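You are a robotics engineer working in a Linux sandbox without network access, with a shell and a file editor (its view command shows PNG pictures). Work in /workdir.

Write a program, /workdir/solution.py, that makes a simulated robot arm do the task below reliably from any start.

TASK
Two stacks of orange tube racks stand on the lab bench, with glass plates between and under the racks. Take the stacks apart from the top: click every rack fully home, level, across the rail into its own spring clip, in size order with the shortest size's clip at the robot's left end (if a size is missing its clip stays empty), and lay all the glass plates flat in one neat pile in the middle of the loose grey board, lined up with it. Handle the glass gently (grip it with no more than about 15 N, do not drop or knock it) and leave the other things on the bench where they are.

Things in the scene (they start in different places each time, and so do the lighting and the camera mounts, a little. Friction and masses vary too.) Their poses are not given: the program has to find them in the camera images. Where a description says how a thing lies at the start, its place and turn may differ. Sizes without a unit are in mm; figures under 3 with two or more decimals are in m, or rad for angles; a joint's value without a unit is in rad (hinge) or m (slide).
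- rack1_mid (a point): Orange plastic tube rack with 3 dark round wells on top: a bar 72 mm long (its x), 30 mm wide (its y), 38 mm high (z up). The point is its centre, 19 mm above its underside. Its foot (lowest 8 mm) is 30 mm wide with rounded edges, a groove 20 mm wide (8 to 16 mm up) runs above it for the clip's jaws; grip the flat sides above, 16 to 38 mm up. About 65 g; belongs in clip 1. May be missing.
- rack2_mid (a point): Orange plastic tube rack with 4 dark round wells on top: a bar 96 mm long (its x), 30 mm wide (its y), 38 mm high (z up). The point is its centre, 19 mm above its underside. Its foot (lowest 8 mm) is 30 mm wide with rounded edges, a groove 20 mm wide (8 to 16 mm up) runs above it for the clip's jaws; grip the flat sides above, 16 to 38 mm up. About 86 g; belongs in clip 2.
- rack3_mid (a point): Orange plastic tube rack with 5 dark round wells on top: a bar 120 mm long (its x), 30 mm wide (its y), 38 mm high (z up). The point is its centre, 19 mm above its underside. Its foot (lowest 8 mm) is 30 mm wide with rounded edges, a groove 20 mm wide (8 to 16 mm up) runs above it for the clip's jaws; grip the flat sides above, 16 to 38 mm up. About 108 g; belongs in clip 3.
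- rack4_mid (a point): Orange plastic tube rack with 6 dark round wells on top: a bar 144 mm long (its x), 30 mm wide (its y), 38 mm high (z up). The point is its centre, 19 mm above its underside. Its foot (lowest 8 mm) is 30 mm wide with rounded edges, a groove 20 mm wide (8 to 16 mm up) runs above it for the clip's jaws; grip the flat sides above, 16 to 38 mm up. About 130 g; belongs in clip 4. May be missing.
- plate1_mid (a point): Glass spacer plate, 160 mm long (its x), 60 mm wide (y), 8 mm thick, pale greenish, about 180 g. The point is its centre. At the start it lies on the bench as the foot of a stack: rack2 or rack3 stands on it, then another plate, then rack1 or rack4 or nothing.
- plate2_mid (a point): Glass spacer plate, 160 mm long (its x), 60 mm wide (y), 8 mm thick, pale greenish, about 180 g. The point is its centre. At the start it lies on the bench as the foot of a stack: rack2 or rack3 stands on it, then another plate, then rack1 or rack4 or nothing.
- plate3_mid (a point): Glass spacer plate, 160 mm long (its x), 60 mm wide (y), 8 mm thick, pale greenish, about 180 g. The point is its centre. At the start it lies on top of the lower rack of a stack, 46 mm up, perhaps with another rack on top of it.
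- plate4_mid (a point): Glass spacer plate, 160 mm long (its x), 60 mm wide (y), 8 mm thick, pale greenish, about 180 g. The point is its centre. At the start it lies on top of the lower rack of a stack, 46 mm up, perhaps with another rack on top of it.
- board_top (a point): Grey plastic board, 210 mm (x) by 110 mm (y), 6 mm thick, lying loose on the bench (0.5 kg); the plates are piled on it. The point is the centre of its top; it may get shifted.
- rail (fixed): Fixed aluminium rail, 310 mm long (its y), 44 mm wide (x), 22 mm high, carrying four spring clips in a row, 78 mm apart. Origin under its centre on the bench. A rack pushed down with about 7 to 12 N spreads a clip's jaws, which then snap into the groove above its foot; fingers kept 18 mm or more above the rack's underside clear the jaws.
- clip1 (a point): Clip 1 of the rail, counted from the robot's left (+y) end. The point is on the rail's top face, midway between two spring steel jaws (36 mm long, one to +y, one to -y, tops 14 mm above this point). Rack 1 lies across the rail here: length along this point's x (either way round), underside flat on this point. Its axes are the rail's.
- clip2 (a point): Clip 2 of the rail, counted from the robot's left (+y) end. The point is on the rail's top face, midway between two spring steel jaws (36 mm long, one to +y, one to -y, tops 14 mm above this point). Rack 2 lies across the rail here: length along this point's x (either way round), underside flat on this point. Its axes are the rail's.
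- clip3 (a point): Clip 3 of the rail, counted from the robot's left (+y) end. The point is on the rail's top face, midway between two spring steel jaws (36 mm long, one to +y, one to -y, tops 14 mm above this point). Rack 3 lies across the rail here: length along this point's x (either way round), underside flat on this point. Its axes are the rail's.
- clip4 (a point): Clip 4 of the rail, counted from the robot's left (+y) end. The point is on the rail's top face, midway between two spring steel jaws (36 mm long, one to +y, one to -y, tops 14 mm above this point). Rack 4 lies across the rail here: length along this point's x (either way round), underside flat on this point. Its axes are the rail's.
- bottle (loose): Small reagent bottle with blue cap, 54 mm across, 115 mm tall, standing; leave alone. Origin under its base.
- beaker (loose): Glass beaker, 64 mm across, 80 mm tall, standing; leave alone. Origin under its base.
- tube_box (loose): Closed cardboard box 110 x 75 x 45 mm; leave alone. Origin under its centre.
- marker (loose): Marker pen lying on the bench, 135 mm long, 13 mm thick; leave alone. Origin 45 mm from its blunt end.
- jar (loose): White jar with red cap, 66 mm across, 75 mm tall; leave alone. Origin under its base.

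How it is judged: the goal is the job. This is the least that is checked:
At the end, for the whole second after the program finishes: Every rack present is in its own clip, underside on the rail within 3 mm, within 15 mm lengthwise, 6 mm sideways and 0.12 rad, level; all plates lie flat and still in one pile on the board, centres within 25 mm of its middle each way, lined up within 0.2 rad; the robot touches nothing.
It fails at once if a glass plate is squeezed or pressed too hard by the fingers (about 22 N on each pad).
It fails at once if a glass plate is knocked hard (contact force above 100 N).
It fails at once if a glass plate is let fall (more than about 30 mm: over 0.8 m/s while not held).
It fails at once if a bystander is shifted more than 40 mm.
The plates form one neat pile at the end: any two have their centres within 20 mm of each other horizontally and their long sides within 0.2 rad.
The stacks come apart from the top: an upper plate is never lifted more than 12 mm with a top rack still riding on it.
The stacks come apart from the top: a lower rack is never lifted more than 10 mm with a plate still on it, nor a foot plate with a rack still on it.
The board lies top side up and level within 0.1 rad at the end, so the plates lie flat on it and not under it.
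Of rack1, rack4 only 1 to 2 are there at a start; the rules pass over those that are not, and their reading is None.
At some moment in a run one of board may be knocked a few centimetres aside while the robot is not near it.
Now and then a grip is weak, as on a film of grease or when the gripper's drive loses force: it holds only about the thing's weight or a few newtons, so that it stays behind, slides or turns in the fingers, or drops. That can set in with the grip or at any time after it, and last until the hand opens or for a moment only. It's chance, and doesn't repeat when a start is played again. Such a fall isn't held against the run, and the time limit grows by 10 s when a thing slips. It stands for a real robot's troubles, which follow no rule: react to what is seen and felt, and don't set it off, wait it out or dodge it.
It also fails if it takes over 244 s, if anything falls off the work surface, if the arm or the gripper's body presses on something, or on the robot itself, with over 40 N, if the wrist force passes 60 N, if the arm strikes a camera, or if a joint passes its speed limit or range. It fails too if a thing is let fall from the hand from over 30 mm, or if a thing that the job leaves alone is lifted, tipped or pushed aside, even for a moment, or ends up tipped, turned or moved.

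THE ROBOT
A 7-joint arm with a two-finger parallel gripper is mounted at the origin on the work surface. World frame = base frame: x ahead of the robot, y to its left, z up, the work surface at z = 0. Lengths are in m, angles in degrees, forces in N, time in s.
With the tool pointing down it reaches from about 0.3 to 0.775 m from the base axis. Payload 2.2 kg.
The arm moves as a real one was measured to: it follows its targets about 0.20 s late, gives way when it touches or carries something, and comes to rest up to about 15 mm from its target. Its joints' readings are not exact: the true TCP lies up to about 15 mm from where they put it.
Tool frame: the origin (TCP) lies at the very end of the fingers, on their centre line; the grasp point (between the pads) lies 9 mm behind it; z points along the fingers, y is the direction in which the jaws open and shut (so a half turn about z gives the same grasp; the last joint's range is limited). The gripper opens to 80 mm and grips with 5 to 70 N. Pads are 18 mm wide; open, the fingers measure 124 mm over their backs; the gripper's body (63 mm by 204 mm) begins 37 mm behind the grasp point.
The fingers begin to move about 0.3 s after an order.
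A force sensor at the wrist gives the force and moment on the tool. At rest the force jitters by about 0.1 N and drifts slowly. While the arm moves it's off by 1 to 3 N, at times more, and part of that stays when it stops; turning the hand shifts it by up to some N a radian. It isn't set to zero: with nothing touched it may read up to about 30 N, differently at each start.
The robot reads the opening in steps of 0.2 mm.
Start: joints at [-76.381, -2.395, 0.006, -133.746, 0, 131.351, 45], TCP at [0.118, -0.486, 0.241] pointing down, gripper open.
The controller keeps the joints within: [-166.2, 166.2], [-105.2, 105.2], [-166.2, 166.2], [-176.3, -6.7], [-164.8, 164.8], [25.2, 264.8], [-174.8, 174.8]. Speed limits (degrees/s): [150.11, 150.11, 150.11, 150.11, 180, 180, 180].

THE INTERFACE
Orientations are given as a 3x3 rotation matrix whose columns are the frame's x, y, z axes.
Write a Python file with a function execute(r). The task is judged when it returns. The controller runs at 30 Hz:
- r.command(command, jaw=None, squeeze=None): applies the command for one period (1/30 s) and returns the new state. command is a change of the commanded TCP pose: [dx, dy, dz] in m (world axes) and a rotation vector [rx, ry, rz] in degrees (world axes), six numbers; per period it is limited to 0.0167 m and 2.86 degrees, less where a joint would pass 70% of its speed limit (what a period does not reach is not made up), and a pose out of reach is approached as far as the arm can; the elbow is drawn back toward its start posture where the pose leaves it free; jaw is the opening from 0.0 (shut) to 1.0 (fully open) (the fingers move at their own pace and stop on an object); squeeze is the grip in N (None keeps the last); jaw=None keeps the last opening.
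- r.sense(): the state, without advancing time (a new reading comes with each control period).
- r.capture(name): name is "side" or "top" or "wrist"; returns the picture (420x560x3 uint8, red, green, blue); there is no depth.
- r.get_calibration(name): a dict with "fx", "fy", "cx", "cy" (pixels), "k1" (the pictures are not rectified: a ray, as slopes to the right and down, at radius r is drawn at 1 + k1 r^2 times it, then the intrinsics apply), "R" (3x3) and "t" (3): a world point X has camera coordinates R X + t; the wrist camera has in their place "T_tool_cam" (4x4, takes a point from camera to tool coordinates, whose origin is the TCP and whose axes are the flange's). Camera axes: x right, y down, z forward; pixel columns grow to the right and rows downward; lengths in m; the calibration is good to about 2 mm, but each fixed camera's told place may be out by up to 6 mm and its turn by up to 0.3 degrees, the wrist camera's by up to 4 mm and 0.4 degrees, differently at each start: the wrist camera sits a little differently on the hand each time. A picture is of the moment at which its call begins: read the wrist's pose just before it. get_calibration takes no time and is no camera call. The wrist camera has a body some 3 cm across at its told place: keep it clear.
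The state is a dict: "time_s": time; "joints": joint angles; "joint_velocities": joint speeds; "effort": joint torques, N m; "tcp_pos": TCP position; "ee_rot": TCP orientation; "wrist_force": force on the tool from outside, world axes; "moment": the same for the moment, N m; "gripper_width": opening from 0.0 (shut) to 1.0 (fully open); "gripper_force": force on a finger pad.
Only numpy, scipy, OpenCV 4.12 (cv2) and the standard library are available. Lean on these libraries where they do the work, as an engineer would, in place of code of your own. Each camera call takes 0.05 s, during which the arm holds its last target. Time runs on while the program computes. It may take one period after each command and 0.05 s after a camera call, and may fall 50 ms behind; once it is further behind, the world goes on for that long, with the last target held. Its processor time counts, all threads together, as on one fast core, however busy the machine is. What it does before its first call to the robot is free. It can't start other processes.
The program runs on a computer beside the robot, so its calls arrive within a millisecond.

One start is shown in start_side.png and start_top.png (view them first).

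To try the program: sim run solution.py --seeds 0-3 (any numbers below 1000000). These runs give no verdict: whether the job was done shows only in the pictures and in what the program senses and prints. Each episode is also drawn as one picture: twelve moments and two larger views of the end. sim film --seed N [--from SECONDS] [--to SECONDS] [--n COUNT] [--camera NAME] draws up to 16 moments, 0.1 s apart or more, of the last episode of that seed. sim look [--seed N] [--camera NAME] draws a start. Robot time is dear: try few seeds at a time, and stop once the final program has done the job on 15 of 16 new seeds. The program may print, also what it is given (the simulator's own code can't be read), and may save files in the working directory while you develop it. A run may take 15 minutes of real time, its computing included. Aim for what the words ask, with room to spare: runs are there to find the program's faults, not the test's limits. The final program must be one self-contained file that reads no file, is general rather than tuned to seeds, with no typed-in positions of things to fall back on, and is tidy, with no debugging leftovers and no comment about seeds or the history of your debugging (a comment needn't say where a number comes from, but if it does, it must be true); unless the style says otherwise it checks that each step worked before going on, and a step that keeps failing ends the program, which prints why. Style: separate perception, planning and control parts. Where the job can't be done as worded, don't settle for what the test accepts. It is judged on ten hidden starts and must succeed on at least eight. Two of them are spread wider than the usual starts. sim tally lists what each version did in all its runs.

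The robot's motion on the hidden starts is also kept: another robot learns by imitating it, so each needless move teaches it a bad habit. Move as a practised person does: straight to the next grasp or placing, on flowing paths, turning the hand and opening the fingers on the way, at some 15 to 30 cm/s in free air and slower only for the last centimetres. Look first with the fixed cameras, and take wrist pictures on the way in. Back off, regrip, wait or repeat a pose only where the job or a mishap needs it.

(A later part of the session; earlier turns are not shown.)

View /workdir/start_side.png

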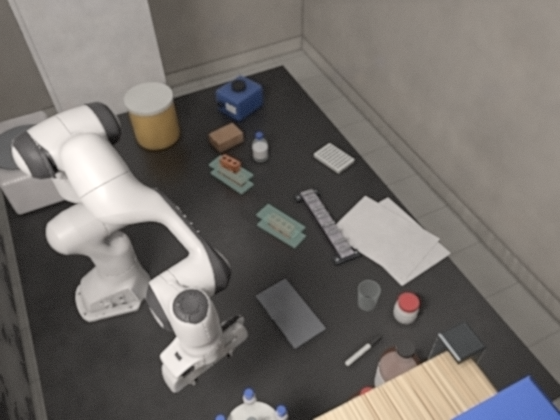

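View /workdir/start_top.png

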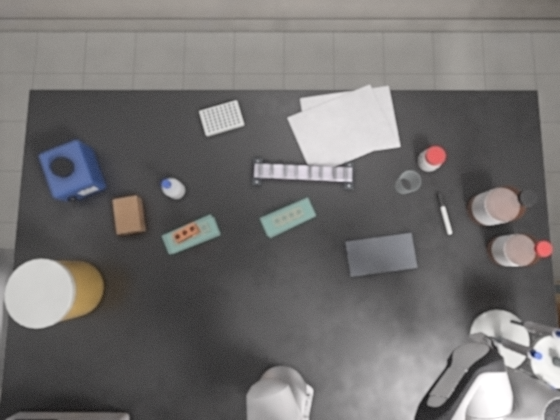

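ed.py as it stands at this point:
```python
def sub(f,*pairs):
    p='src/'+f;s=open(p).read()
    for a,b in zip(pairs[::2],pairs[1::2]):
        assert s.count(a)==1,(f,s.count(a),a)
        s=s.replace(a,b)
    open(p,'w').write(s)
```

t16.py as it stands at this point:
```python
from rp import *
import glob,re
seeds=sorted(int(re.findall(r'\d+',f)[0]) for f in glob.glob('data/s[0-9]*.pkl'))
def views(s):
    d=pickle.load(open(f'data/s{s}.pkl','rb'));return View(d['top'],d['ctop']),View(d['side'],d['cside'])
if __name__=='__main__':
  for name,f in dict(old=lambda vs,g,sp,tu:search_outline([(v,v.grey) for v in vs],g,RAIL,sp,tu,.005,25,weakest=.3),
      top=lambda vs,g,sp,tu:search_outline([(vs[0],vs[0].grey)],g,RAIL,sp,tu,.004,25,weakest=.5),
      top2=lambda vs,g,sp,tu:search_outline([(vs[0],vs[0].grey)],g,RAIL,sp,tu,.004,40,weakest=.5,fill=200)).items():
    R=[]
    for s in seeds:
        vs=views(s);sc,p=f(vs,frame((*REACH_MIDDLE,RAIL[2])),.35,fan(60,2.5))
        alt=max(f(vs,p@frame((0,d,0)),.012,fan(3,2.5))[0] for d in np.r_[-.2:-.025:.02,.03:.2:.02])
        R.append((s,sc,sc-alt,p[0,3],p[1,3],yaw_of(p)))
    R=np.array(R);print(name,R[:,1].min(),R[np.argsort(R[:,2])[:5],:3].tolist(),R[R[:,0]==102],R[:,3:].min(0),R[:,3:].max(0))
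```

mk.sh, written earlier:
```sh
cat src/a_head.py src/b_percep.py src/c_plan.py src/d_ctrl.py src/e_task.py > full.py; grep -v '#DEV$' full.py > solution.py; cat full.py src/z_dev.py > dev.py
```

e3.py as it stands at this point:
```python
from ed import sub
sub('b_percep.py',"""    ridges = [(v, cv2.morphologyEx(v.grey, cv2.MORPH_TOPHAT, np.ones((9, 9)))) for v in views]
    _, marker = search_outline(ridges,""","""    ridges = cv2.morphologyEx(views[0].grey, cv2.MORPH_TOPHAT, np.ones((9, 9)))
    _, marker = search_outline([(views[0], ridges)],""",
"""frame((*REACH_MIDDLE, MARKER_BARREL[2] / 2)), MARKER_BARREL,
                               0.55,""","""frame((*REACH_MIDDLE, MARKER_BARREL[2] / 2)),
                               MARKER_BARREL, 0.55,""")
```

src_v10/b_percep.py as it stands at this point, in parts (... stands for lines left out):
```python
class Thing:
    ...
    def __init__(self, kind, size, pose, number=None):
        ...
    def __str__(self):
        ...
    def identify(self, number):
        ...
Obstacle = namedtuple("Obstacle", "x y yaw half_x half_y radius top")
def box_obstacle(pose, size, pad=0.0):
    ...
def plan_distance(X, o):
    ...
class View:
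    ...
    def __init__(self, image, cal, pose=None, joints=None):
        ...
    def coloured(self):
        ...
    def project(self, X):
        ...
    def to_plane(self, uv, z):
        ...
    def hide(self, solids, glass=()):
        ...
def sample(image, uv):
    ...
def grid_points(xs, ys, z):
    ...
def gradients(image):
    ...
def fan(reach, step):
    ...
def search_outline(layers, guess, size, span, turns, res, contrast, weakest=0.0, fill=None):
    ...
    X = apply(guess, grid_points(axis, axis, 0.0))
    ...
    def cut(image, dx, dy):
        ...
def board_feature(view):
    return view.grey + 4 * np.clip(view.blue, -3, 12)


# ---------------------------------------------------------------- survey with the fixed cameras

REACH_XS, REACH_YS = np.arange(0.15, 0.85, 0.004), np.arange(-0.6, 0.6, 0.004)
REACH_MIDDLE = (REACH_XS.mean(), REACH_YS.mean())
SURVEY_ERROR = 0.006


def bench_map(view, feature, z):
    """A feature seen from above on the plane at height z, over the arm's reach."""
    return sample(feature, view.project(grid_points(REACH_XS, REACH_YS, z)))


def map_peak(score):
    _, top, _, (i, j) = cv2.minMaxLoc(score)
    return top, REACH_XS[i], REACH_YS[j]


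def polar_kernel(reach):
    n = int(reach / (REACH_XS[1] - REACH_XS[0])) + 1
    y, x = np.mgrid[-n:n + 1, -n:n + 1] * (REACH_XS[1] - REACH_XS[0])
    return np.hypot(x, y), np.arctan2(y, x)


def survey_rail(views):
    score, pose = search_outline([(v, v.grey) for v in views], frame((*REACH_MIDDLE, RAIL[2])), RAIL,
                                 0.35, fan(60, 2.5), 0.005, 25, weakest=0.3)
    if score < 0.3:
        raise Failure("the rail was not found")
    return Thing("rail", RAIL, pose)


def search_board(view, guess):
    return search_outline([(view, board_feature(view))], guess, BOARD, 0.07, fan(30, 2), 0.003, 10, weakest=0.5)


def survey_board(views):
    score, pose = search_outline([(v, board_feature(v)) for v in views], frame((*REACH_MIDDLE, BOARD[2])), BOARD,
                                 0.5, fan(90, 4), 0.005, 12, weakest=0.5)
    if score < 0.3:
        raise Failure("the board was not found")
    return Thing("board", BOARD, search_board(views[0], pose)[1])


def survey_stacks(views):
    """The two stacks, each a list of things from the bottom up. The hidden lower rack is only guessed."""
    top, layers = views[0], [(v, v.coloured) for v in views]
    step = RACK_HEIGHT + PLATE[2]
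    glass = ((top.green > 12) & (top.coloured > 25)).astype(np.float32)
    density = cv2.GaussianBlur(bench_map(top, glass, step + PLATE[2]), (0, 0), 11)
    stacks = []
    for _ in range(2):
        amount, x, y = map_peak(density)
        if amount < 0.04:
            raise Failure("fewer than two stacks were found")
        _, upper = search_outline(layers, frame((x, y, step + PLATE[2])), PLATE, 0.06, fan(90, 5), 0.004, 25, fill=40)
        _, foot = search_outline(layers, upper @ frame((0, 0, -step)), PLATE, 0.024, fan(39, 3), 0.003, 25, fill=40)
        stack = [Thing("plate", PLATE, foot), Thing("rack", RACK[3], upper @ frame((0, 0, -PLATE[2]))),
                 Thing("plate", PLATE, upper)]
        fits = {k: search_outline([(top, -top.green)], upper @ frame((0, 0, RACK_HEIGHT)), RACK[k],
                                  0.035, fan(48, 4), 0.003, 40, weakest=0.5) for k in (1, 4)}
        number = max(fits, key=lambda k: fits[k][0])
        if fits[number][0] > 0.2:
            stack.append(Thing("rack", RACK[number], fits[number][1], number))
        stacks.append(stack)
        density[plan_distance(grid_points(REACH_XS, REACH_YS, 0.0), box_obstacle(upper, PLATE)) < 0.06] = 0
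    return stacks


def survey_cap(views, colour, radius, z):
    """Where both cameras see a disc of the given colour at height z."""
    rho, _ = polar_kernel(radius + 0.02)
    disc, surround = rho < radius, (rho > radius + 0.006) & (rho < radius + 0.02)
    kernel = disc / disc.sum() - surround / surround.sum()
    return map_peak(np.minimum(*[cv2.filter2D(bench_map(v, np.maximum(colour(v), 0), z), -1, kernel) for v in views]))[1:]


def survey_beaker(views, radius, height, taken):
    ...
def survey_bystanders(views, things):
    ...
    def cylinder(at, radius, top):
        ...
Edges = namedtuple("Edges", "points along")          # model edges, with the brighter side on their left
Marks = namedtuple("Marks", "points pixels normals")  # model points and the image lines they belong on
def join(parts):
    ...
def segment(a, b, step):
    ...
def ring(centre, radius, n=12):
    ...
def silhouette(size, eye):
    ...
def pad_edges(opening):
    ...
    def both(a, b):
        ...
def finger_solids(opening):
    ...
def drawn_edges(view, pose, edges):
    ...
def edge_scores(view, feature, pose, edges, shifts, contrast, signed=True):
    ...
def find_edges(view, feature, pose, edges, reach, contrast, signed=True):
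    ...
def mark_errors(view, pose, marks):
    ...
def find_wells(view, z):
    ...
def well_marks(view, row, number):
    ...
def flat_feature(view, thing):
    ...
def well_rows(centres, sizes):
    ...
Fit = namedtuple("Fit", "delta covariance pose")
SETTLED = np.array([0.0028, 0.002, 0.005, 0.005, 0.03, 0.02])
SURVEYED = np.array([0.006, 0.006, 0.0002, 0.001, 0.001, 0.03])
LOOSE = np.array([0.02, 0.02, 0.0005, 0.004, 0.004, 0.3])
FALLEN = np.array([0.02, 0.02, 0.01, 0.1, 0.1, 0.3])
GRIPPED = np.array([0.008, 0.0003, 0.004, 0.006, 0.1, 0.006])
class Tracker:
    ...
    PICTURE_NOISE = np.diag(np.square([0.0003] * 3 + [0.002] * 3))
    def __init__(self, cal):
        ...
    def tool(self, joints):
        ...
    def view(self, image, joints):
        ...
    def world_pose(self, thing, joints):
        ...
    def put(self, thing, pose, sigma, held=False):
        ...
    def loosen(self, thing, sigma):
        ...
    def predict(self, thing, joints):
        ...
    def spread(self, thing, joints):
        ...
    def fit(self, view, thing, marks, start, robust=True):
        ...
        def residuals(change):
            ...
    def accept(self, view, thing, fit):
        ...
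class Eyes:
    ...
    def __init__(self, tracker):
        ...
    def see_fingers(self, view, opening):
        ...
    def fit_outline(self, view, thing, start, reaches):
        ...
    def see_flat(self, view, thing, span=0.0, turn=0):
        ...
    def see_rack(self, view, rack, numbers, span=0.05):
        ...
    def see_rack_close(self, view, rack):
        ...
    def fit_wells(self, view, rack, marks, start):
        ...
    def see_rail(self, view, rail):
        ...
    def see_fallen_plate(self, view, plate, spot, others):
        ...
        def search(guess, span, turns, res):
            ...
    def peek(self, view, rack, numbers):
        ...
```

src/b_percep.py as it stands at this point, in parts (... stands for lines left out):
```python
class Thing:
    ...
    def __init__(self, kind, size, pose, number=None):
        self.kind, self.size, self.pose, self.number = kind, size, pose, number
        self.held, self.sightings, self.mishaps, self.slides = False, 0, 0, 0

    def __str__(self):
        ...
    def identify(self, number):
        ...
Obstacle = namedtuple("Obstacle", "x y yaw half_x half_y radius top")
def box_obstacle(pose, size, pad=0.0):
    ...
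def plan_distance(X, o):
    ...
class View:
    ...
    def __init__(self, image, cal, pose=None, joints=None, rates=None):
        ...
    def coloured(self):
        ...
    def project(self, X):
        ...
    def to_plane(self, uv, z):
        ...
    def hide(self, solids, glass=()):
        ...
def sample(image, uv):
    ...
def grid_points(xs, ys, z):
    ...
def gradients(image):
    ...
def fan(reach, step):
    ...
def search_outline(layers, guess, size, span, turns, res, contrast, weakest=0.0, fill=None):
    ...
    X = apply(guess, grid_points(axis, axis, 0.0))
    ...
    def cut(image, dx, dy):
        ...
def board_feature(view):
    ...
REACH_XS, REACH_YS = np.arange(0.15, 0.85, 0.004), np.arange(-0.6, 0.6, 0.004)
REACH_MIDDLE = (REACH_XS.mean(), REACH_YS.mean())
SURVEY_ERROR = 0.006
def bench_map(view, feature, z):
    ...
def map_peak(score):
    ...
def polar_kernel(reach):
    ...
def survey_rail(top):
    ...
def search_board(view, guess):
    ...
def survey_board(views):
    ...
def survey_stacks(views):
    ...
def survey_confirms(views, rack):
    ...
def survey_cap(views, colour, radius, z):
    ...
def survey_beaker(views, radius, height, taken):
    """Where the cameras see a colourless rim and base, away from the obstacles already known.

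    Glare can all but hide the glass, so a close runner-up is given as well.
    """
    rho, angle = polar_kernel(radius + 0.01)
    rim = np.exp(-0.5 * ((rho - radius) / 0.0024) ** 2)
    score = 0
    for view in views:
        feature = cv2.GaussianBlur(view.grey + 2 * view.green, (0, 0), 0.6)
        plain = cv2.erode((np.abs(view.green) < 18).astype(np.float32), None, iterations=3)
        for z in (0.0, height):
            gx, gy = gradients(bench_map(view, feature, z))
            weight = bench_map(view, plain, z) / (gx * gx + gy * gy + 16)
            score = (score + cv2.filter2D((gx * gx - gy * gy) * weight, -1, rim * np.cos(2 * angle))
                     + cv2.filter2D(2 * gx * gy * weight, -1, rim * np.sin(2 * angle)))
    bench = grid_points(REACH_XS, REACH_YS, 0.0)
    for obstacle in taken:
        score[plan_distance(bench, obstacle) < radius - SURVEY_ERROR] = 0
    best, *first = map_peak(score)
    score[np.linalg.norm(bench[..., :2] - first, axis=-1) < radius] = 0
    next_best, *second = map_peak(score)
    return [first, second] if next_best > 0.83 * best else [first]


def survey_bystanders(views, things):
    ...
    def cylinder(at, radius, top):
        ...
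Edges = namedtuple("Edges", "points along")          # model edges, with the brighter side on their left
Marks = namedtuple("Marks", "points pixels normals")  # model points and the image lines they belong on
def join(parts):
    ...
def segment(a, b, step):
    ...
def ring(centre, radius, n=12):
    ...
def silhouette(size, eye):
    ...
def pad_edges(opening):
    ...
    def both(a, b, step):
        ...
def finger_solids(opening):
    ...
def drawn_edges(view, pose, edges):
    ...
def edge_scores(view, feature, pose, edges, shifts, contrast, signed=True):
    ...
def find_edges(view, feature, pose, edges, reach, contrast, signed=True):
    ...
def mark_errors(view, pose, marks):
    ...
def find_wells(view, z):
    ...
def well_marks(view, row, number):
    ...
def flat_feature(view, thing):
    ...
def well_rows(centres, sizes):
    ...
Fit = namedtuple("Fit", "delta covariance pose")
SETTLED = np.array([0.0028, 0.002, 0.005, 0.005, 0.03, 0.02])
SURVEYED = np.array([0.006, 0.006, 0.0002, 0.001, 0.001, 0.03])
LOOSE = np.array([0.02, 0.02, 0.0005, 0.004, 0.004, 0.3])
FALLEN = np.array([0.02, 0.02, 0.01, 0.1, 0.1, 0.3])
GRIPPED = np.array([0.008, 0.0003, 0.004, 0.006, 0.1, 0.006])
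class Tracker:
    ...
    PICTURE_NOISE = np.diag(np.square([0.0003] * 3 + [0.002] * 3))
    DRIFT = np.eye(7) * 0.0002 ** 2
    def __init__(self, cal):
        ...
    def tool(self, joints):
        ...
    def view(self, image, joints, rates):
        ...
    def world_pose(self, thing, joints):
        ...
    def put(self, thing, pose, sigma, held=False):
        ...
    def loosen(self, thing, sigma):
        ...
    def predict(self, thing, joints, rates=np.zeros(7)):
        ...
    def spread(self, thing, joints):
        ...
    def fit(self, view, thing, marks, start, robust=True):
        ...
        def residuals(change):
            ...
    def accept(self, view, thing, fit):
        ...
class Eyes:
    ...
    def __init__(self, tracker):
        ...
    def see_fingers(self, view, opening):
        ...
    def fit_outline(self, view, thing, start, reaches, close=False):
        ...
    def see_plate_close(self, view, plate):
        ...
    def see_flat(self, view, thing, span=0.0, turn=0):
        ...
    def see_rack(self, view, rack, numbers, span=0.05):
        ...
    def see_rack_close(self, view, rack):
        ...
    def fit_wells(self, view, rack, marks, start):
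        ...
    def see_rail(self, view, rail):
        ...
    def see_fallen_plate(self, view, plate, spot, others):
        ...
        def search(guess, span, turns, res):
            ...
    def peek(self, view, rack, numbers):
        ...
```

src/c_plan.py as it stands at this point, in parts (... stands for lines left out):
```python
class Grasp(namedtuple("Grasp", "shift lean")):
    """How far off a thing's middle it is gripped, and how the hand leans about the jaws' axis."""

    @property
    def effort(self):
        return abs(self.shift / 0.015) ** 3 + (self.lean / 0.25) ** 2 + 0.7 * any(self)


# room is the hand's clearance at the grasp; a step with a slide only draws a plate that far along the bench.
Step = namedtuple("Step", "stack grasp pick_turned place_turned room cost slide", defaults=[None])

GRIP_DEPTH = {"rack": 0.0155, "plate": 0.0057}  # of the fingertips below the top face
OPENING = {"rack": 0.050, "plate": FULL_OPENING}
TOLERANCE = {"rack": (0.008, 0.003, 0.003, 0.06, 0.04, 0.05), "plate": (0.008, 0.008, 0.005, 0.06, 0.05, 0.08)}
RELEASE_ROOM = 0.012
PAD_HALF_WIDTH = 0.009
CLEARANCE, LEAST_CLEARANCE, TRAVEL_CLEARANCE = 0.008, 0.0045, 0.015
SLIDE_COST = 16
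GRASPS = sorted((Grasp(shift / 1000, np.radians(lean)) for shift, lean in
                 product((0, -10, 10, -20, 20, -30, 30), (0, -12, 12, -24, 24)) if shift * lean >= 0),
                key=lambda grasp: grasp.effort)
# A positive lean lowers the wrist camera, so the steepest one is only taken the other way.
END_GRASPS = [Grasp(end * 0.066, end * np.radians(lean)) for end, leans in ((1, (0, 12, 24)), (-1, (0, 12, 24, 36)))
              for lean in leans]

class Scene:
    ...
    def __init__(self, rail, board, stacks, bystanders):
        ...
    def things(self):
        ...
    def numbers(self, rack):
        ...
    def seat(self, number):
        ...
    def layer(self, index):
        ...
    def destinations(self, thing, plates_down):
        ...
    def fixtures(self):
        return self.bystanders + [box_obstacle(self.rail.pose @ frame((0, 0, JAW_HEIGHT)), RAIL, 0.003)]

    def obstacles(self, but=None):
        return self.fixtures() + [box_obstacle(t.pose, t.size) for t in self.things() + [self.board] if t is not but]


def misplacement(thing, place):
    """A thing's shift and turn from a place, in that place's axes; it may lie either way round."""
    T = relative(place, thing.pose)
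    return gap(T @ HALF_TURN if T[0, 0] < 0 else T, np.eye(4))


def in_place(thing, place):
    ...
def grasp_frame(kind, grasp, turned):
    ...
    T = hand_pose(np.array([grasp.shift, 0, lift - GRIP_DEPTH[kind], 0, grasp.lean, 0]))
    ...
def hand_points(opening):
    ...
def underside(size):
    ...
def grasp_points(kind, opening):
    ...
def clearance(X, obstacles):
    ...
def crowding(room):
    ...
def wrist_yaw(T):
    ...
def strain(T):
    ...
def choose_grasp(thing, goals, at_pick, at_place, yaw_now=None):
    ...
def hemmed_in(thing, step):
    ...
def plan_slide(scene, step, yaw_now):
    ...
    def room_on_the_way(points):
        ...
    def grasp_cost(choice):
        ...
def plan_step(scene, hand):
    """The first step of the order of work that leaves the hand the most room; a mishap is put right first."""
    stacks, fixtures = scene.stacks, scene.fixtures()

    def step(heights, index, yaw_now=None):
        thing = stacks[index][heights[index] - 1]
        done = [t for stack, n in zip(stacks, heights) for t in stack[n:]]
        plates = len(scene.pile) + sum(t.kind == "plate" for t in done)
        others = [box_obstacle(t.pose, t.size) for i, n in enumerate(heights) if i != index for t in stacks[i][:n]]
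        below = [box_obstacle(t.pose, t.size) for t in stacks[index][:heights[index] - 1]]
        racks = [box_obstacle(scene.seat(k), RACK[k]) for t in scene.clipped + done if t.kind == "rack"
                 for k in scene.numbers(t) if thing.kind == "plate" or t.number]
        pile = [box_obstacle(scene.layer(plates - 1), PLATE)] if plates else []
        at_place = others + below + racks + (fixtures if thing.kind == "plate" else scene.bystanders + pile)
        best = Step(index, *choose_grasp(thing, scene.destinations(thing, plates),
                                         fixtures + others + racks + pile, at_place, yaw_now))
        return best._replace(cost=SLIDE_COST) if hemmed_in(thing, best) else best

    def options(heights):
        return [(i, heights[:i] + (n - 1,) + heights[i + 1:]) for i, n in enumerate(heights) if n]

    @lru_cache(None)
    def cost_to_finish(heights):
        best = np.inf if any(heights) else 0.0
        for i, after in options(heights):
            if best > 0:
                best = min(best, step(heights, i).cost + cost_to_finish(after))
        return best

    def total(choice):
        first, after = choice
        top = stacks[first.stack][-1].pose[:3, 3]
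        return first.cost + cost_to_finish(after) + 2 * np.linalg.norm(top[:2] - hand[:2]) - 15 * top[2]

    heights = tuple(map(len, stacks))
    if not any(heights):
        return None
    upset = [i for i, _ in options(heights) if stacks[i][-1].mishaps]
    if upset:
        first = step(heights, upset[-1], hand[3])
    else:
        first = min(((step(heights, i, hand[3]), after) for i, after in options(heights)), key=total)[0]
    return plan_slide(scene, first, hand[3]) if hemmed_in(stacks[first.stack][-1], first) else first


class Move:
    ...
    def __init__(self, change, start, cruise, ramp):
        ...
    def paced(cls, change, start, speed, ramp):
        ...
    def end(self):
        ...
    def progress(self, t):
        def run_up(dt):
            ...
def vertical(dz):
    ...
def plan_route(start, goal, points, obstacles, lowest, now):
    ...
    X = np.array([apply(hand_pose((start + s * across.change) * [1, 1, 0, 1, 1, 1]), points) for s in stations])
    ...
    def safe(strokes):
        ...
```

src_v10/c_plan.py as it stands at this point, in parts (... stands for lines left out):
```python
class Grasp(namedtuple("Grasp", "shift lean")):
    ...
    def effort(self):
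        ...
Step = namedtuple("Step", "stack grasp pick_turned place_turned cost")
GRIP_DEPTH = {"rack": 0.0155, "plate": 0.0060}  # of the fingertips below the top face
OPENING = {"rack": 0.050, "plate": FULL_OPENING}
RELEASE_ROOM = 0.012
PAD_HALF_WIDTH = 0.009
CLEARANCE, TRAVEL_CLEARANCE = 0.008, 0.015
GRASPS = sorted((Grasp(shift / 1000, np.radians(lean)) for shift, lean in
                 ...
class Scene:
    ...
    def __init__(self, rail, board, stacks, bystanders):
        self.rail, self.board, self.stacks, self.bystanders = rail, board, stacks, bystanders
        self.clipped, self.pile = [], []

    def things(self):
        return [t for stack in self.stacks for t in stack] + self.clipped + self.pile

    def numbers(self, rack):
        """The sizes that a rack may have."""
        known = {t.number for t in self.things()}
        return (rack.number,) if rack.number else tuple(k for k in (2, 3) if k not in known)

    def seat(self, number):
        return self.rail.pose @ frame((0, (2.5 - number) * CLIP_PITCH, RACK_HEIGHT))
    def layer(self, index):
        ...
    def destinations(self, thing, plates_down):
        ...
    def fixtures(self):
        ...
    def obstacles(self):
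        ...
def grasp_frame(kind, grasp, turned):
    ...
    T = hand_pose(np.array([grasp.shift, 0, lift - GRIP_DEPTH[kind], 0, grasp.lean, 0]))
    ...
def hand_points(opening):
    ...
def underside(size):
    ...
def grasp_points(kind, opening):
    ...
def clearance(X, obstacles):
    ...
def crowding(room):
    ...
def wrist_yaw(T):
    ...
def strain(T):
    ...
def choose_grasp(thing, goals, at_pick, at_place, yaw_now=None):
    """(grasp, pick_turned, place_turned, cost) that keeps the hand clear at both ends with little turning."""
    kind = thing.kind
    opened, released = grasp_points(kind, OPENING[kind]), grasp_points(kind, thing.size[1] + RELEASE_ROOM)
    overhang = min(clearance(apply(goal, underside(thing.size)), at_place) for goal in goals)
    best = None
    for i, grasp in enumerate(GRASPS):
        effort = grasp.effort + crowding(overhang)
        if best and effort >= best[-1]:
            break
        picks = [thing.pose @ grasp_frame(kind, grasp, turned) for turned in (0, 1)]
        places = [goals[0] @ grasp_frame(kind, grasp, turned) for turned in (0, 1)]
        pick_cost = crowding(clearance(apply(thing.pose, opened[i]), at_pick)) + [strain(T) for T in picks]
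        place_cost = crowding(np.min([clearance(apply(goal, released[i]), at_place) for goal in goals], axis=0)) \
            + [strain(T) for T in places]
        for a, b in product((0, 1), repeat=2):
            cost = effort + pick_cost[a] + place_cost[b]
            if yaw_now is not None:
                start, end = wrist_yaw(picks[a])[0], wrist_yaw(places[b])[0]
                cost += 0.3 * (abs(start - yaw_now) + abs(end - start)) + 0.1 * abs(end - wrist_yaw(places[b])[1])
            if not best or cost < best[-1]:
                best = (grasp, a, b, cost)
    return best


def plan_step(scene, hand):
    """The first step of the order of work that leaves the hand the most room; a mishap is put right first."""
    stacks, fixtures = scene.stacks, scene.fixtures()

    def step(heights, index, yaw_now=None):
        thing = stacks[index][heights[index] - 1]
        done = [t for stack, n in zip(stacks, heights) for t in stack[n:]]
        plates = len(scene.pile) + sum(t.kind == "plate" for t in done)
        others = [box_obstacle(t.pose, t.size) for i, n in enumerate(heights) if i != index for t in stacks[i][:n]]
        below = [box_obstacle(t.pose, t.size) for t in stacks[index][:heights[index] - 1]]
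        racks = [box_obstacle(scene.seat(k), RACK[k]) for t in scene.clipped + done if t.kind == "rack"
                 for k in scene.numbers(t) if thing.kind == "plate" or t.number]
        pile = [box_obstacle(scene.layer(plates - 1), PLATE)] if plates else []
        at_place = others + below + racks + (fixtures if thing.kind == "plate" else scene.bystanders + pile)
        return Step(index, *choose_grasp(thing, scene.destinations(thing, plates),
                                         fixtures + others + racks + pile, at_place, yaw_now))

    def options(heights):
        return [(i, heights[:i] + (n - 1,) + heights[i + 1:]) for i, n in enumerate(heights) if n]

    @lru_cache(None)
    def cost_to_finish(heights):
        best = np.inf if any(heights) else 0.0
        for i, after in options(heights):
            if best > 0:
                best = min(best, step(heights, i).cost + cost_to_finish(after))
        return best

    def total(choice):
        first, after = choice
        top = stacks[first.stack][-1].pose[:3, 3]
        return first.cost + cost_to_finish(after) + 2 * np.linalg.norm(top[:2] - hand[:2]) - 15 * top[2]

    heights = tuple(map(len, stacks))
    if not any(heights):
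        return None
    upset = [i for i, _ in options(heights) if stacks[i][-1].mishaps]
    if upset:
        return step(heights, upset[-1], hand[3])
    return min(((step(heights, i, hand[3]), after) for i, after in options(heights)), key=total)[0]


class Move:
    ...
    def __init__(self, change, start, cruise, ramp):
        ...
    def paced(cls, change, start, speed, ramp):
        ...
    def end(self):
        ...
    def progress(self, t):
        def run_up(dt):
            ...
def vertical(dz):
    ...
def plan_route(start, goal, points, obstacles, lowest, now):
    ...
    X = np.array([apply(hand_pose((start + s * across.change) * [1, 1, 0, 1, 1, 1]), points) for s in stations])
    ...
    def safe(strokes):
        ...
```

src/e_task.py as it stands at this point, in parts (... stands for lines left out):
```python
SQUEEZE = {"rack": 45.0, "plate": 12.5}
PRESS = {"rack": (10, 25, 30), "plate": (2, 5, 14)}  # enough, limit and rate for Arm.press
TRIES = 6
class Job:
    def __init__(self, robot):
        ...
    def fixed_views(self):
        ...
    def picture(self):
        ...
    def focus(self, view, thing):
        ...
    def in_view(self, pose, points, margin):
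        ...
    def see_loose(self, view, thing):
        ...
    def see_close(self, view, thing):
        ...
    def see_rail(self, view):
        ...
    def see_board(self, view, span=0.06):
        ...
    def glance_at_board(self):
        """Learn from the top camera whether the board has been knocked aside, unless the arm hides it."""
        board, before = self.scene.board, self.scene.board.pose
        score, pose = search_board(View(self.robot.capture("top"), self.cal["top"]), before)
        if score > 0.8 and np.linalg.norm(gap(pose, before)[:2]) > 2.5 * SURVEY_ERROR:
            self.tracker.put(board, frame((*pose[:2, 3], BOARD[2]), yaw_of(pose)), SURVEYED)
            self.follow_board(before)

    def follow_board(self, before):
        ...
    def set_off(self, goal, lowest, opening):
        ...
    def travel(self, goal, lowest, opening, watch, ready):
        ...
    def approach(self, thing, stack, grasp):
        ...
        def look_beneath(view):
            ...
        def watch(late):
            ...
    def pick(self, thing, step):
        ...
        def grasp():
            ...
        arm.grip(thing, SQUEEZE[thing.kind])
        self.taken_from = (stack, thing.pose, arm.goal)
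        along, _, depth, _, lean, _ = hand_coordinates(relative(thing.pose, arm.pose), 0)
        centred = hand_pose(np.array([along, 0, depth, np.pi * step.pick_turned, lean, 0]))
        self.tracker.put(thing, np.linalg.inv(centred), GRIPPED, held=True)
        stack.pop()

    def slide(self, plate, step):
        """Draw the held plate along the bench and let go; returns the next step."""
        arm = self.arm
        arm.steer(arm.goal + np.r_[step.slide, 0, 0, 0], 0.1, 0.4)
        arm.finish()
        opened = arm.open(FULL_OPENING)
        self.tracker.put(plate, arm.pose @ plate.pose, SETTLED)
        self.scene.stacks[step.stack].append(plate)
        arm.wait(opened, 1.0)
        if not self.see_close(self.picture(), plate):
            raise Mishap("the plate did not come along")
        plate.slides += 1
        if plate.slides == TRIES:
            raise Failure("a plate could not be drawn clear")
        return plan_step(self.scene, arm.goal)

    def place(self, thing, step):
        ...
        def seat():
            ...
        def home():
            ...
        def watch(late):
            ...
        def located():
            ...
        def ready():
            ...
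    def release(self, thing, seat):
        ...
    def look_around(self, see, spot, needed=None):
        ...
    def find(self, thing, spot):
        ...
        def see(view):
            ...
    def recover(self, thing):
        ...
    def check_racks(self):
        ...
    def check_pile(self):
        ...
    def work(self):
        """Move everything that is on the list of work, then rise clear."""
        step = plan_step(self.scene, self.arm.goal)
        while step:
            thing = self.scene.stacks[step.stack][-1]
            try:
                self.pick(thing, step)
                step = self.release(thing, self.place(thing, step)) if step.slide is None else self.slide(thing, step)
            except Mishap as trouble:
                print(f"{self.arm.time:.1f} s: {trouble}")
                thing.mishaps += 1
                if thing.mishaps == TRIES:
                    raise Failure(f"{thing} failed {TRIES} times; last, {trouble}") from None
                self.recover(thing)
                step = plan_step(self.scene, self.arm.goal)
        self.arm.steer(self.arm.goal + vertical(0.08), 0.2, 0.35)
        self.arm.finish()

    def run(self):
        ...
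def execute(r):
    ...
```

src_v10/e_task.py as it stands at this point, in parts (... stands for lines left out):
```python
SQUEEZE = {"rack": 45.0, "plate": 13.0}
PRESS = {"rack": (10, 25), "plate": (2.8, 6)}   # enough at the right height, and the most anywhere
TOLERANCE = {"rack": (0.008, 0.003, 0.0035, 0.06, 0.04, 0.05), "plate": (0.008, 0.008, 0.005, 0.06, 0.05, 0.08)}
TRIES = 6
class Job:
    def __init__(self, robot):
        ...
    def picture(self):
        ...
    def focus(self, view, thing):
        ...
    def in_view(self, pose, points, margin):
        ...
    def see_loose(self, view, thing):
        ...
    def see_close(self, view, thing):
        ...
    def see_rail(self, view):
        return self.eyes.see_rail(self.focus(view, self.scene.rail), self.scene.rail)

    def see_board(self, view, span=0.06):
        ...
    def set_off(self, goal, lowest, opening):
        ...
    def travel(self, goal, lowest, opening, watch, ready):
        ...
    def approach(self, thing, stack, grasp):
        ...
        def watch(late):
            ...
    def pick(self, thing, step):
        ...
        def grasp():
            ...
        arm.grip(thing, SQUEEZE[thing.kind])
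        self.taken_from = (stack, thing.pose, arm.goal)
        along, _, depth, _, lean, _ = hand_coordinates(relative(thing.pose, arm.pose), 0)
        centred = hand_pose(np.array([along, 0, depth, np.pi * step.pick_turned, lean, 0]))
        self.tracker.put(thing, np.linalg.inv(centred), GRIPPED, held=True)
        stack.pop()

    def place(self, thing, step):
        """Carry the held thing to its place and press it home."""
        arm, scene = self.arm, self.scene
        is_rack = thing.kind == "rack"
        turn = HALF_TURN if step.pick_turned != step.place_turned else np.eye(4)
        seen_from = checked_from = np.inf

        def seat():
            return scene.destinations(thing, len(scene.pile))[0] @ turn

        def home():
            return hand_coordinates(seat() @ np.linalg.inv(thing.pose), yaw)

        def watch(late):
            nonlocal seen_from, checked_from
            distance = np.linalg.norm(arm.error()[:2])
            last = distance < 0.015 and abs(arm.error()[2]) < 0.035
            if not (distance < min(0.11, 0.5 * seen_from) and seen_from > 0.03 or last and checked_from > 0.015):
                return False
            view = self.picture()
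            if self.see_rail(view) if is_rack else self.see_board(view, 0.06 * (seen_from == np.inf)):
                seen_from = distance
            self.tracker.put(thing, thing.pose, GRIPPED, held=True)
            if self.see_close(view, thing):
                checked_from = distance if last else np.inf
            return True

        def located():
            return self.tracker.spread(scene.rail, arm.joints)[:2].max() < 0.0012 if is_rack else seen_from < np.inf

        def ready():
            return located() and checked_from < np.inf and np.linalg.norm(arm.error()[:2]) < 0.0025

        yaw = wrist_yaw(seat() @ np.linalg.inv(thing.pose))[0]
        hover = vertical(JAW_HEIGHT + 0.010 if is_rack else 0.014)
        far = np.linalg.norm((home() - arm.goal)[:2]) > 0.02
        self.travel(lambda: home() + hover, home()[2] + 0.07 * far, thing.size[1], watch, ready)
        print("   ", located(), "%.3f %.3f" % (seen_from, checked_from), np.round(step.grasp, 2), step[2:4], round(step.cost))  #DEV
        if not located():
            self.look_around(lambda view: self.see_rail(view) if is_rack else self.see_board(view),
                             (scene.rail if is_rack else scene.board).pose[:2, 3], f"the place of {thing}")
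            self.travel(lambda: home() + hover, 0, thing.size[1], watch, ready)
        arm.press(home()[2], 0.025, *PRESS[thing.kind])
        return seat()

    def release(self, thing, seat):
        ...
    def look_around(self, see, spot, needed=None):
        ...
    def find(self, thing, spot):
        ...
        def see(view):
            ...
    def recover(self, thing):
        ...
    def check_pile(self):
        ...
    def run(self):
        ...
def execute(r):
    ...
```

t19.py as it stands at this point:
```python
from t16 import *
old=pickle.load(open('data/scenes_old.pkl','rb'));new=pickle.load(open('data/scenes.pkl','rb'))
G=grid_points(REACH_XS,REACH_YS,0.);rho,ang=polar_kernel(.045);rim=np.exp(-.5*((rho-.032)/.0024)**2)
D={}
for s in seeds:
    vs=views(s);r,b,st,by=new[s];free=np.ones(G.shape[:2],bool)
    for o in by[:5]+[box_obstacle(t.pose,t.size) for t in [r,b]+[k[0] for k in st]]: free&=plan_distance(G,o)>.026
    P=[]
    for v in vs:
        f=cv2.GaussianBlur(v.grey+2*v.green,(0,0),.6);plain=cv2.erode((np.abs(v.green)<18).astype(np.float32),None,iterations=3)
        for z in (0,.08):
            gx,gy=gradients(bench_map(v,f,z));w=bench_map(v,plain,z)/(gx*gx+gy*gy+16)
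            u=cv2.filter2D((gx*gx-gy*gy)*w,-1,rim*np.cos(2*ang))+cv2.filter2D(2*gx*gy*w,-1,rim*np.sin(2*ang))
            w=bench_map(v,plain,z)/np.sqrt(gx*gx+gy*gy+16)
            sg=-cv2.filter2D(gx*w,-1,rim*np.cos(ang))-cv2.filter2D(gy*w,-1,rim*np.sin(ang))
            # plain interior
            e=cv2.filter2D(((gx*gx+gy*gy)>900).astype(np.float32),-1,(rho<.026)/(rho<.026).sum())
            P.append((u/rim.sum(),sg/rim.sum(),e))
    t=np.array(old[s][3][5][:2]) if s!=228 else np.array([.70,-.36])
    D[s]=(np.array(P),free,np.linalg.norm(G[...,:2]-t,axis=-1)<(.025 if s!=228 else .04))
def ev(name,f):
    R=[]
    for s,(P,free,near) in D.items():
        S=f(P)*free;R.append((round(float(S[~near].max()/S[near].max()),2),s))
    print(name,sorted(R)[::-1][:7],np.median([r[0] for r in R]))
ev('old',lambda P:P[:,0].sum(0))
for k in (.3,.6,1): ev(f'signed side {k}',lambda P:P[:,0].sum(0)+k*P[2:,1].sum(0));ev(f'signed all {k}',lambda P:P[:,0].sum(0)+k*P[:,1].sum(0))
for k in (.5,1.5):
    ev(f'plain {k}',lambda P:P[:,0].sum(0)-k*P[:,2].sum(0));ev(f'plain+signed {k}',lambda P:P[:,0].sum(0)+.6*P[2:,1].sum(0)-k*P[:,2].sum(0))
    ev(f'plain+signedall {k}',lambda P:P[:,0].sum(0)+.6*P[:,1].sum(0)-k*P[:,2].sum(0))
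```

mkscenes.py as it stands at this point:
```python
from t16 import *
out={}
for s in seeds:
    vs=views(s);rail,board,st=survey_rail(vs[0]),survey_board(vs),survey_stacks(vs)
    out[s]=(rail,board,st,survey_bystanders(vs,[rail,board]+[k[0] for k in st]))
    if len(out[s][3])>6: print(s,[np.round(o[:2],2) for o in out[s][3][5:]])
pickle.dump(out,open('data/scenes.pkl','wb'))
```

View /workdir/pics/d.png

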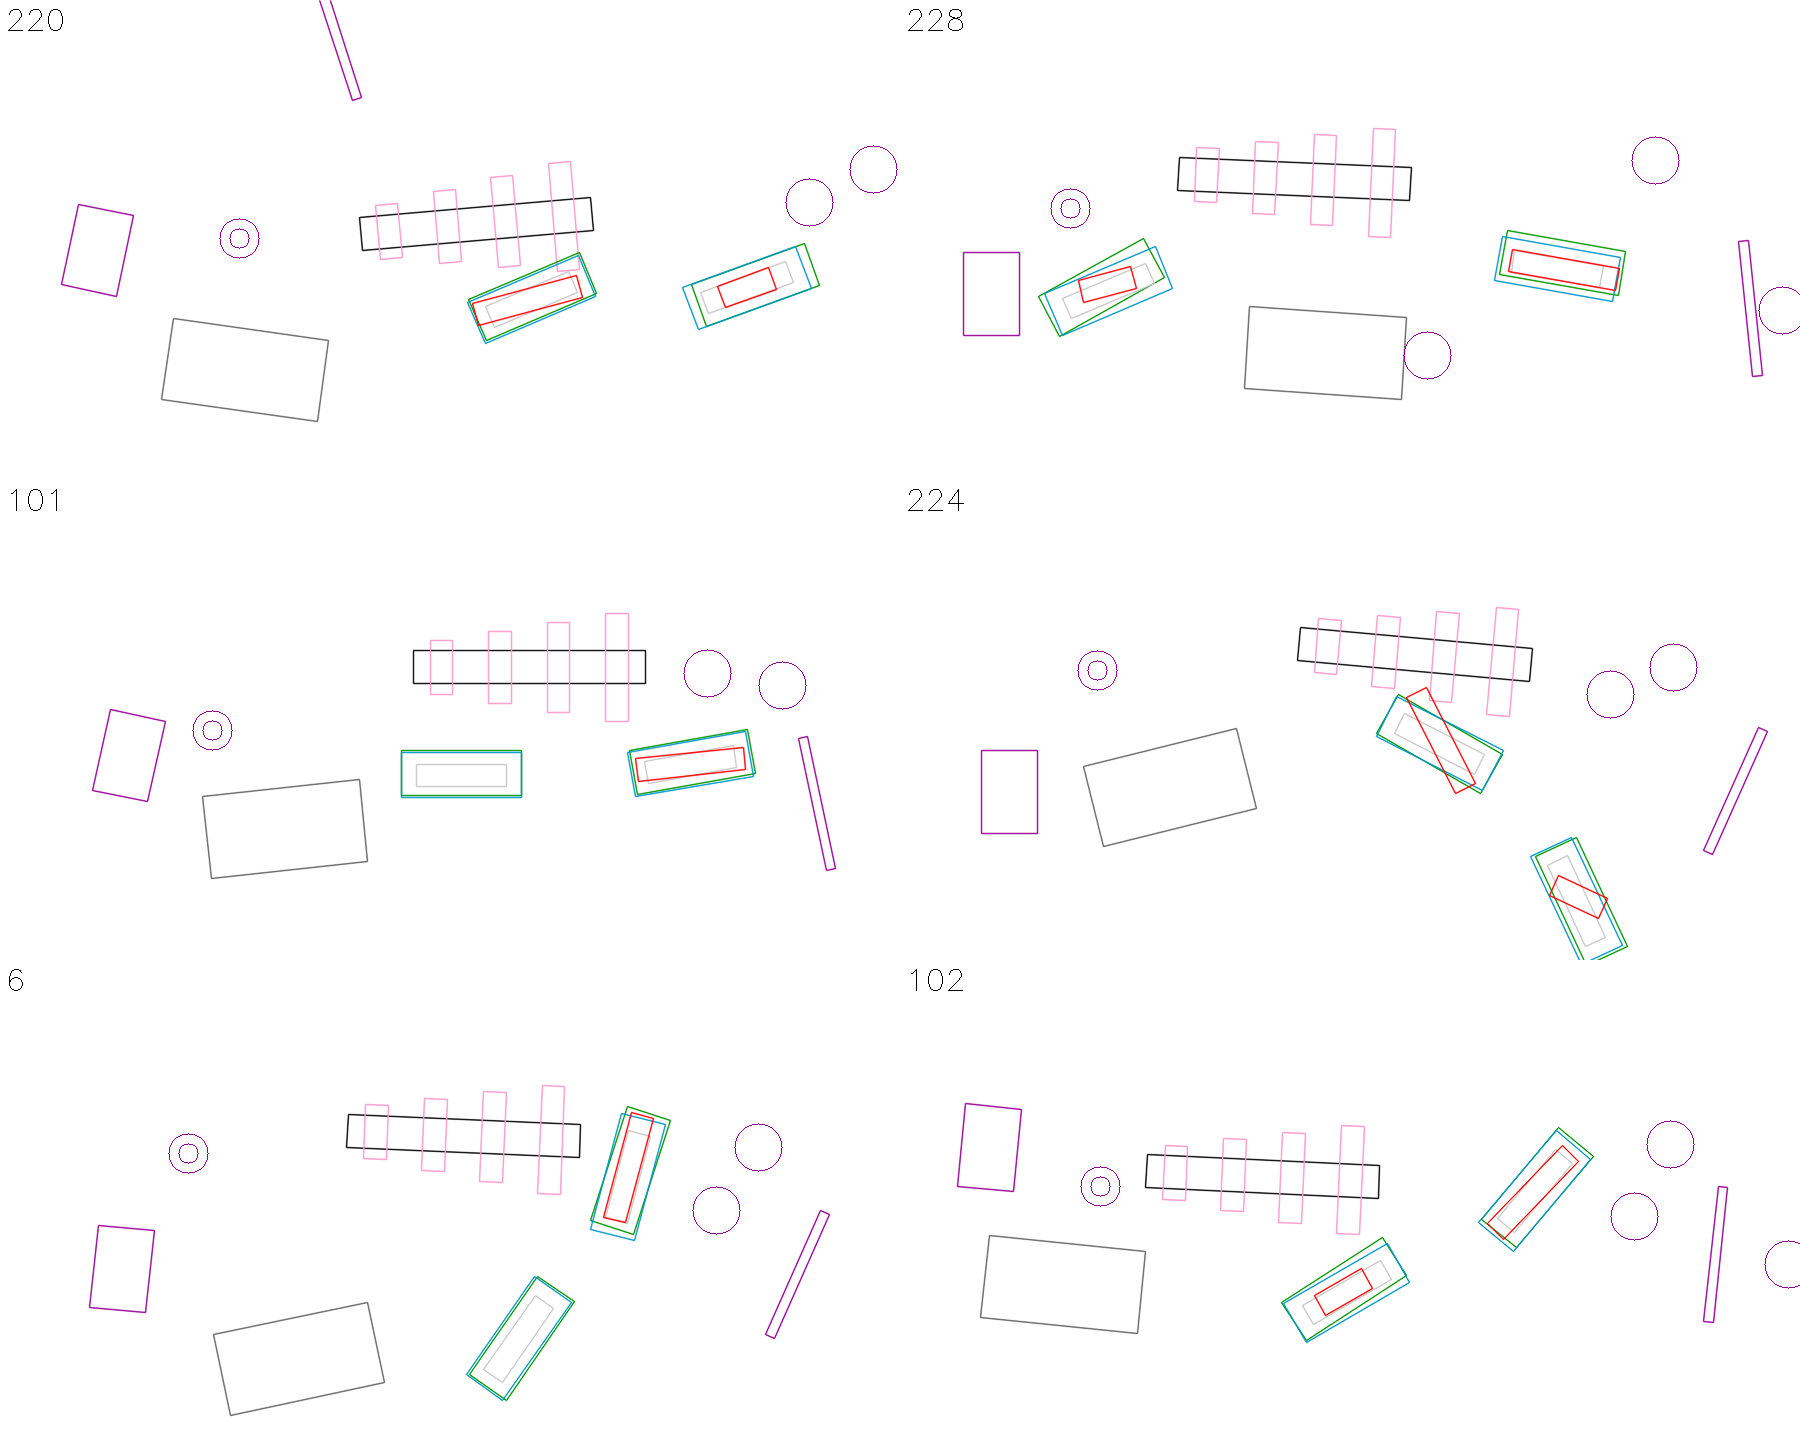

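```bash
cd /workdir && cat > e11.py <<'E'
from ed import sub
sub('b_percep.py',
"""        raise Failure("the rail was not found")
""","""        raise Failure("the rail was not found")
    _, pose = search_outline([(top, top.grey)], pose, RAIL, 0.006, fan(2, 0.5), 0.0015, 20)
""",
'''    """Where both cameras see a disc of the given colour at height z."""''','''    """Where both cameras see a disc of the given colour at height z, as the top camera places it."""''',
"""    return map_peak(np.minimum(*[cv2.filter2D(bench_map(v, np.maximum(colour(v), 0), z), -1, kernel) for v in views]))[1:]
""","""    top, side = (cv2.filter2D(bench_map(v, np.maximum(colour(v), 0), z), -1, kernel) for v in views)
    return map_peak(top * (distance_map(map_peak(np.minimum(top, side))[1:]) < 0.015))[1:]
""",
"def polar_kernel(reach):","def distance_map(at):\n    return np.linalg.norm(BENCH[..., :2] - at, axis=-1)\n\n\ndef polar_kernel(reach):",
"REACH_MIDDLE = (REACH_XS.mean(), REACH_YS.mean())\n","REACH_MIDDLE = (REACH_XS.mean(), REACH_YS.mean())\nBENCH = grid_points(REACH_XS, REACH_YS, 0.0)\n",
"    bench = grid_points(REACH_XS, REACH_YS, 0.0)\n","","plan_distance(bench, obstacle)","plan_distance(BENCH, obstacle)",
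"np.linalg.norm(bench[..., :2] - first, axis=-1)","distance_map(first)",
"plan_distance(grid_points(REACH_XS, REACH_YS, 0.0), box_obstacle(upper, PLATE))","plan_distance(BENCH, box_obstacle(upper, PLATE))",
"""def survey_board(views):
""","""def survey_board(views):
    \"\"\"The board. The side camera is shifted so that it agrees with the top camera about it.\"\"\"
""",
"""    return Thing("board", BOARD, search_board(views[0], pose)[1])
""","""    (_, from_top), (score, from_side) = (search_board(view, pose, 0.024) for view in views)
    if score > 0.6:
        views[1].pose[:2, 3] += from_top[:2, 3] - from_side[:2, 3]
    return Thing("board", BOARD, from_top)
""",
"""def search_board(view, guess):
    return search_outline([(view, board_feature(view))], guess, BOARD, 0.07, fan(30, 2), 0.003, 10, weakest=0.5)
""","""def search_board(view, guess, span):
    return search_outline([(view, board_feature(view))], guess, BOARD, span, fan(30, 1.5), 0.003, 10, weakest=0.5)
""",
"self.held, self.sightings, self.mishaps, self.slides = False, 0, 0, 0","self.held, self.sightings, self.mishaps, self.set_downs = False, 0, 0, 0")
sub('c_plan.py',
'''# room is the hand's clearance at the grasp; a step with a slide only draws a plate that far along the bench.
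Step = namedtuple("Step", "stack grasp pick_turned place_turned room cost slide", defaults=[None])
''','''# room is the hand's clearance at the grasp. A step with an aside only shifts the thing by that much on the bench.
Step = namedtuple("Step", "stack grasp pick_turned place_turned room cost aside", defaults=[None])
''',"SLIDE_COST = 16\n","SLIDE_COST, PARK_COST, HOPELESS_COST = 16, 30, 110\n",
"""        self.clipped, self.pile = [], []
""",'''        self.clipped, self.pile = [], []
        self.anchor = rail.pose[:3, 3] * [1, 1, 0]

    def realign(self):
        """Give what only the fixed cameras have seen the correction that the wrist camera found for the rail."""
        shift = self.rail.pose[:3, 3] * [1, 1, 0] - self.anchor
        self.anchor = self.anchor + shift
        self.bystanders = [o._replace(x=o.x + shift[0], y=o.y + shift[1]) for o in self.bystanders]
        for thing in self.things():
            if not thing.sightings:
                thing.pose = frame(shift) @ thing.pose
''',
"""def misplacement(""",'''def free_spot(scene, thing):
    """The bench point nearest to a thing that has plenty of room around it."""
    spots = BENCH[::5, ::5].reshape(-1, 3)
    spots = spots[(np.abs(np.linalg.norm(spots, axis=1) - 0.5) < 0.12) & (np.abs(spots[:, 1]) < spots[:, 0])]
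    obstacles = scene.obstacles(but=thing) + [box_obstacle(scene.seat(k), RACK[k]) for k in RACK]
    room = np.min([plan_distance(spots, o) for o in obstacles], axis=0)
    return spots[np.argmax(np.minimum(room, 0.15) - 0.05 * np.linalg.norm(spots - thing.pose[:3, 3], axis=1))]


def misplacement(''',
"""def plan_step(scene, hand):""",'''def plan_parking(scene, index, yaw_now):
    """A step that stands a rack on the bench until its clip is free."""
    rack = scene.stacks[index][-1]
    aside = free_spot(scene, rack) + [0, 0, RACK_HEIGHT] - rack.pose[:3, 3]
    others = scene.fixtures() + [box_obstacle(t.pose, t.size) for t in scene.things() if t not in scene.stacks[index]]
    grasp, turned, _, room, cost = choose_grasp(rack, [rack.pose], others, [], yaw_now)
    return Step(index, grasp, turned, turned, room, cost, aside)


def plan_step(scene, hand):''',
"""    def step(heights, index, yaw_now=None):
        thing""","""    def blocked(heights, index):
        \"\"\"Whether a rack has to wait on the bench because a stack reaches under its place on the rail.\"\"\"
        rack = stacks[index][heights[index] - 1]
        if rack.kind != "rack" or rack.set_downs:
            return False
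        rest = [box_obstacle(t.pose, t.size) for stack, n in zip(stacks, heights) for t in stack[:n] if t is not rack]
        return any(clearance(apply(scene.seat(k), underside(RACK[k])), rest) < 0.006 for k in scene.numbers(rack))

    def step(heights, index, yaw_now=None):
        if blocked(heights, index):
            return Step(index, None, 0, 0, CLEARANCE, PARK_COST)
        thing""",
"""    return plan_slide(scene, first, hand[3]) if hemmed_in(stacks[first.stack][-1], first) else first
""","""    thing = stacks[first.stack][-1]
    if blocked(heights, first.stack):
        first = plan_parking(scene, first.stack, hand[3])
    elif hemmed_in(thing, first):
        first = plan_slide(scene, first, hand[3])
    if max(first.cost, crowding(first.room)) > HOPELESS_COST:
        raise Failure(f"the hand has no room to move {thing}")
    return first
""",
"""            cost = effort + pick_cost[a] + place_cost[b]
""","""            cost = effort + pick_cost[a] + place_cost[b]
""")
s=open('src/e_task.py').read()
a=s.index('    def slide(self');b=s.index('    def place(self')
s=s[:a]+'''    def set_aside(self, thing, step):
        """Draw the held plate along the bench, or stand the held rack on it, and let go; returns the next step."""
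        arm, scene = self.arm, self.scene
        goal = arm.goal + np.r_[step.aside, 0, 0, 0]
        if thing.kind == "plate":
            arm.steer(goal, 0.1, 0.4)
            arm.finish()
        else:
            self.set_down(goal)
        opened = arm.open(OPENING[thing.kind])
        self.tracker.put(thing, arm.pose @ thing.pose, SETTLED)
        scene.stacks.append([thing])
        thing.set_downs += 1
        if thing.set_downs == TRIES:
            raise Failure(f"{thing} could not be moved into the clear")
        arm.wait(opened, 1.0)
        if not self.see_close(self.picture(), thing):
            raise Mishap(f"{thing} did not come along")
        return plan_step(scene, arm.goal)

    def set_down(self, goal):
        """Carry the held rack to the hand coordinates goal, where it should meet the bench."""
        arm = self.arm
        self.set_off(goal + vertical(0.012), 0, arm.width)
        arm.wait(lambda: False, arm.arrival - 0.1 - arm.time)
        arm.press(goal[2], 0.025, *PRESS["plate"])

'''+s[b:]
open('src/e_task.py','w').write(s)
sub('e_task.py',"""                step = self.release(thing, self.place(thing, step)) if step.slide is None else self.slide(thing, step)
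""","""                if step.aside is None:
                    step = self.release(thing, self.place(thing, step))
                else:
                    step = self.set_aside(thing, step)
""",
"""        return self.eyes.see_rail(self.focus(view, self.scene.rail), self.scene.rail)
""","""        seen = self.eyes.see_rail(self.focus(view, self.scene.rail), self.scene.rail)
        self.scene.realign()
        return seen
""","self.cal[\"top\"]), before)","self.cal[\"top\"]), before, 0.07)")
E
python3 e11.py; sh mk.sh; cp data/scenes.pkl data/scenes_old.pkl; python3 mkscenes.py; sed -i 's/p\.slide/p.aside/g; s/t.pose=frame(p.aside)@t.pose;/t.pose=frame(p.aside)@t.pose;t.set_downs+=1;sc.stacks.append([sc.stacks[p.stack].pop()]);/; s/SLIDE{/ASIDE {t} {/' t11.py; python3 t11.py; python3 - <<'E'
from t16 import *
old=pickle.load(open('data/scenes_old.pkl','rb'));new=pickle.load(open('data/scenes.pkl','rb'))
D=np.array([[np.linalg.norm(np.subtract(old[s][3][i][:2],new[s][3][i][:2])) for i in range(6)]+[np.linalg.norm(gap(a[j].pose,b[j].pose)[:2]) for a,b in zip(old[s][2],new[s][2]) for j in (0,2)] for s in seeds])*1e3
print(D.max(0),[seeds[i] for i in D.argmax(0)],np.median(D,0))
E
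```

```text
38 [array([ 0.61, -0.37]), array([ 0.33, -0.04])]
226 [array([ 0.68, -0.34]), array([ 0.48, -0.04])]
228 [array([ 0.5 , -0.58]), array([ 0.67, -0.33])]
236 [array([ 0.67, -0.35]), array([ 0.66, -0.5 ])]
6 h2(10,12)c16 pick:beaker1; h1(30,12)c16 pick:clipped-0  ||  same
8 h3(30,24)c13 put:bottle8; h3(30,24)c13 put:bottle8; h1(30,24)c13 put:bottle8; h1(30,24)c13 put:bottle8  ||  same
31 h2(0,-12)c6 pick:beaker4  ||  same
33   ||  ASIDE plate [-0.066 -0.   ][-35. -61.   0.] room8 0.05s
42 ASIDE plate [0.066 0.   ][-15.  26.   0.] room8 0.04s  ||  ASIDE plate [0.066 0.   ][-15.  26.   0.] room8 0.03s
101 h1(10,24)c16 pick:beaker4  ||  same
102 h4(30,12)c18 put:bottle3  ||  same
204   ||  ASIDE plate [-0.066 -0.   ][-70.   0.   0.] room8 0.06s
208 h4(-30,-24)c19 put:cap3  ||  same
209 ASIDE plate [0.066 0.   ][-50.   0.   0.] room8 0.05s  ||  same
215 ASIDE rack 4 [0. 0.][-164.   49.  -54.] room8 0.06s  ||  same
219 h1(0,0)c16 pick:bottle3  ||  same
220 ASIDE rack 4 [0. 0.][-169.  -77.  -54.] room8 0.14s; ASIDE plate [0.066 0.   ][-35.  61.   0.] room8 0.11s  ||  ASIDE rack 4 [0. 0.][-169.  -77.  -54.] room8 0.14s
224 ASIDE plate [-0.066 -0.628][-61.  35.   0.] room5 0.08s  ||  
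227   ||  ASIDE plate [-0.066 -0.209][-30.   0.   0.] room7 0.08s
228 h2(-30,-24)c21 pick:bottle2; ASIDE plate [0.066 0.419][-30.   0.   0.] room8 0.08s; h1(-30,-24)c12  ||  h2(-30,-24)c21 pick:bottle2; ASIDE plate [0.066 0.419][-30.   0.   0.] room8 0.07s; h1(30,24)c12
233 h4(-30,-24)c26 put:cap1  ||  same
236 ASIDE plate [-0.066 -0.209][-43.  25.   0.] room8 0.08s  ||  ASIDE plate [0.066 0.   ][-43.  25.   0.] room8 0.08s
[14.42 14.42 20.    0.    0.   12.65 11.74  9.43 12.37 10.82] [201, 201, 21, 0, 0, 220, 9, 210, 7, 226] [8.   8.   8.   0.   0.   4.   3.   3.   3.   2.85]
```

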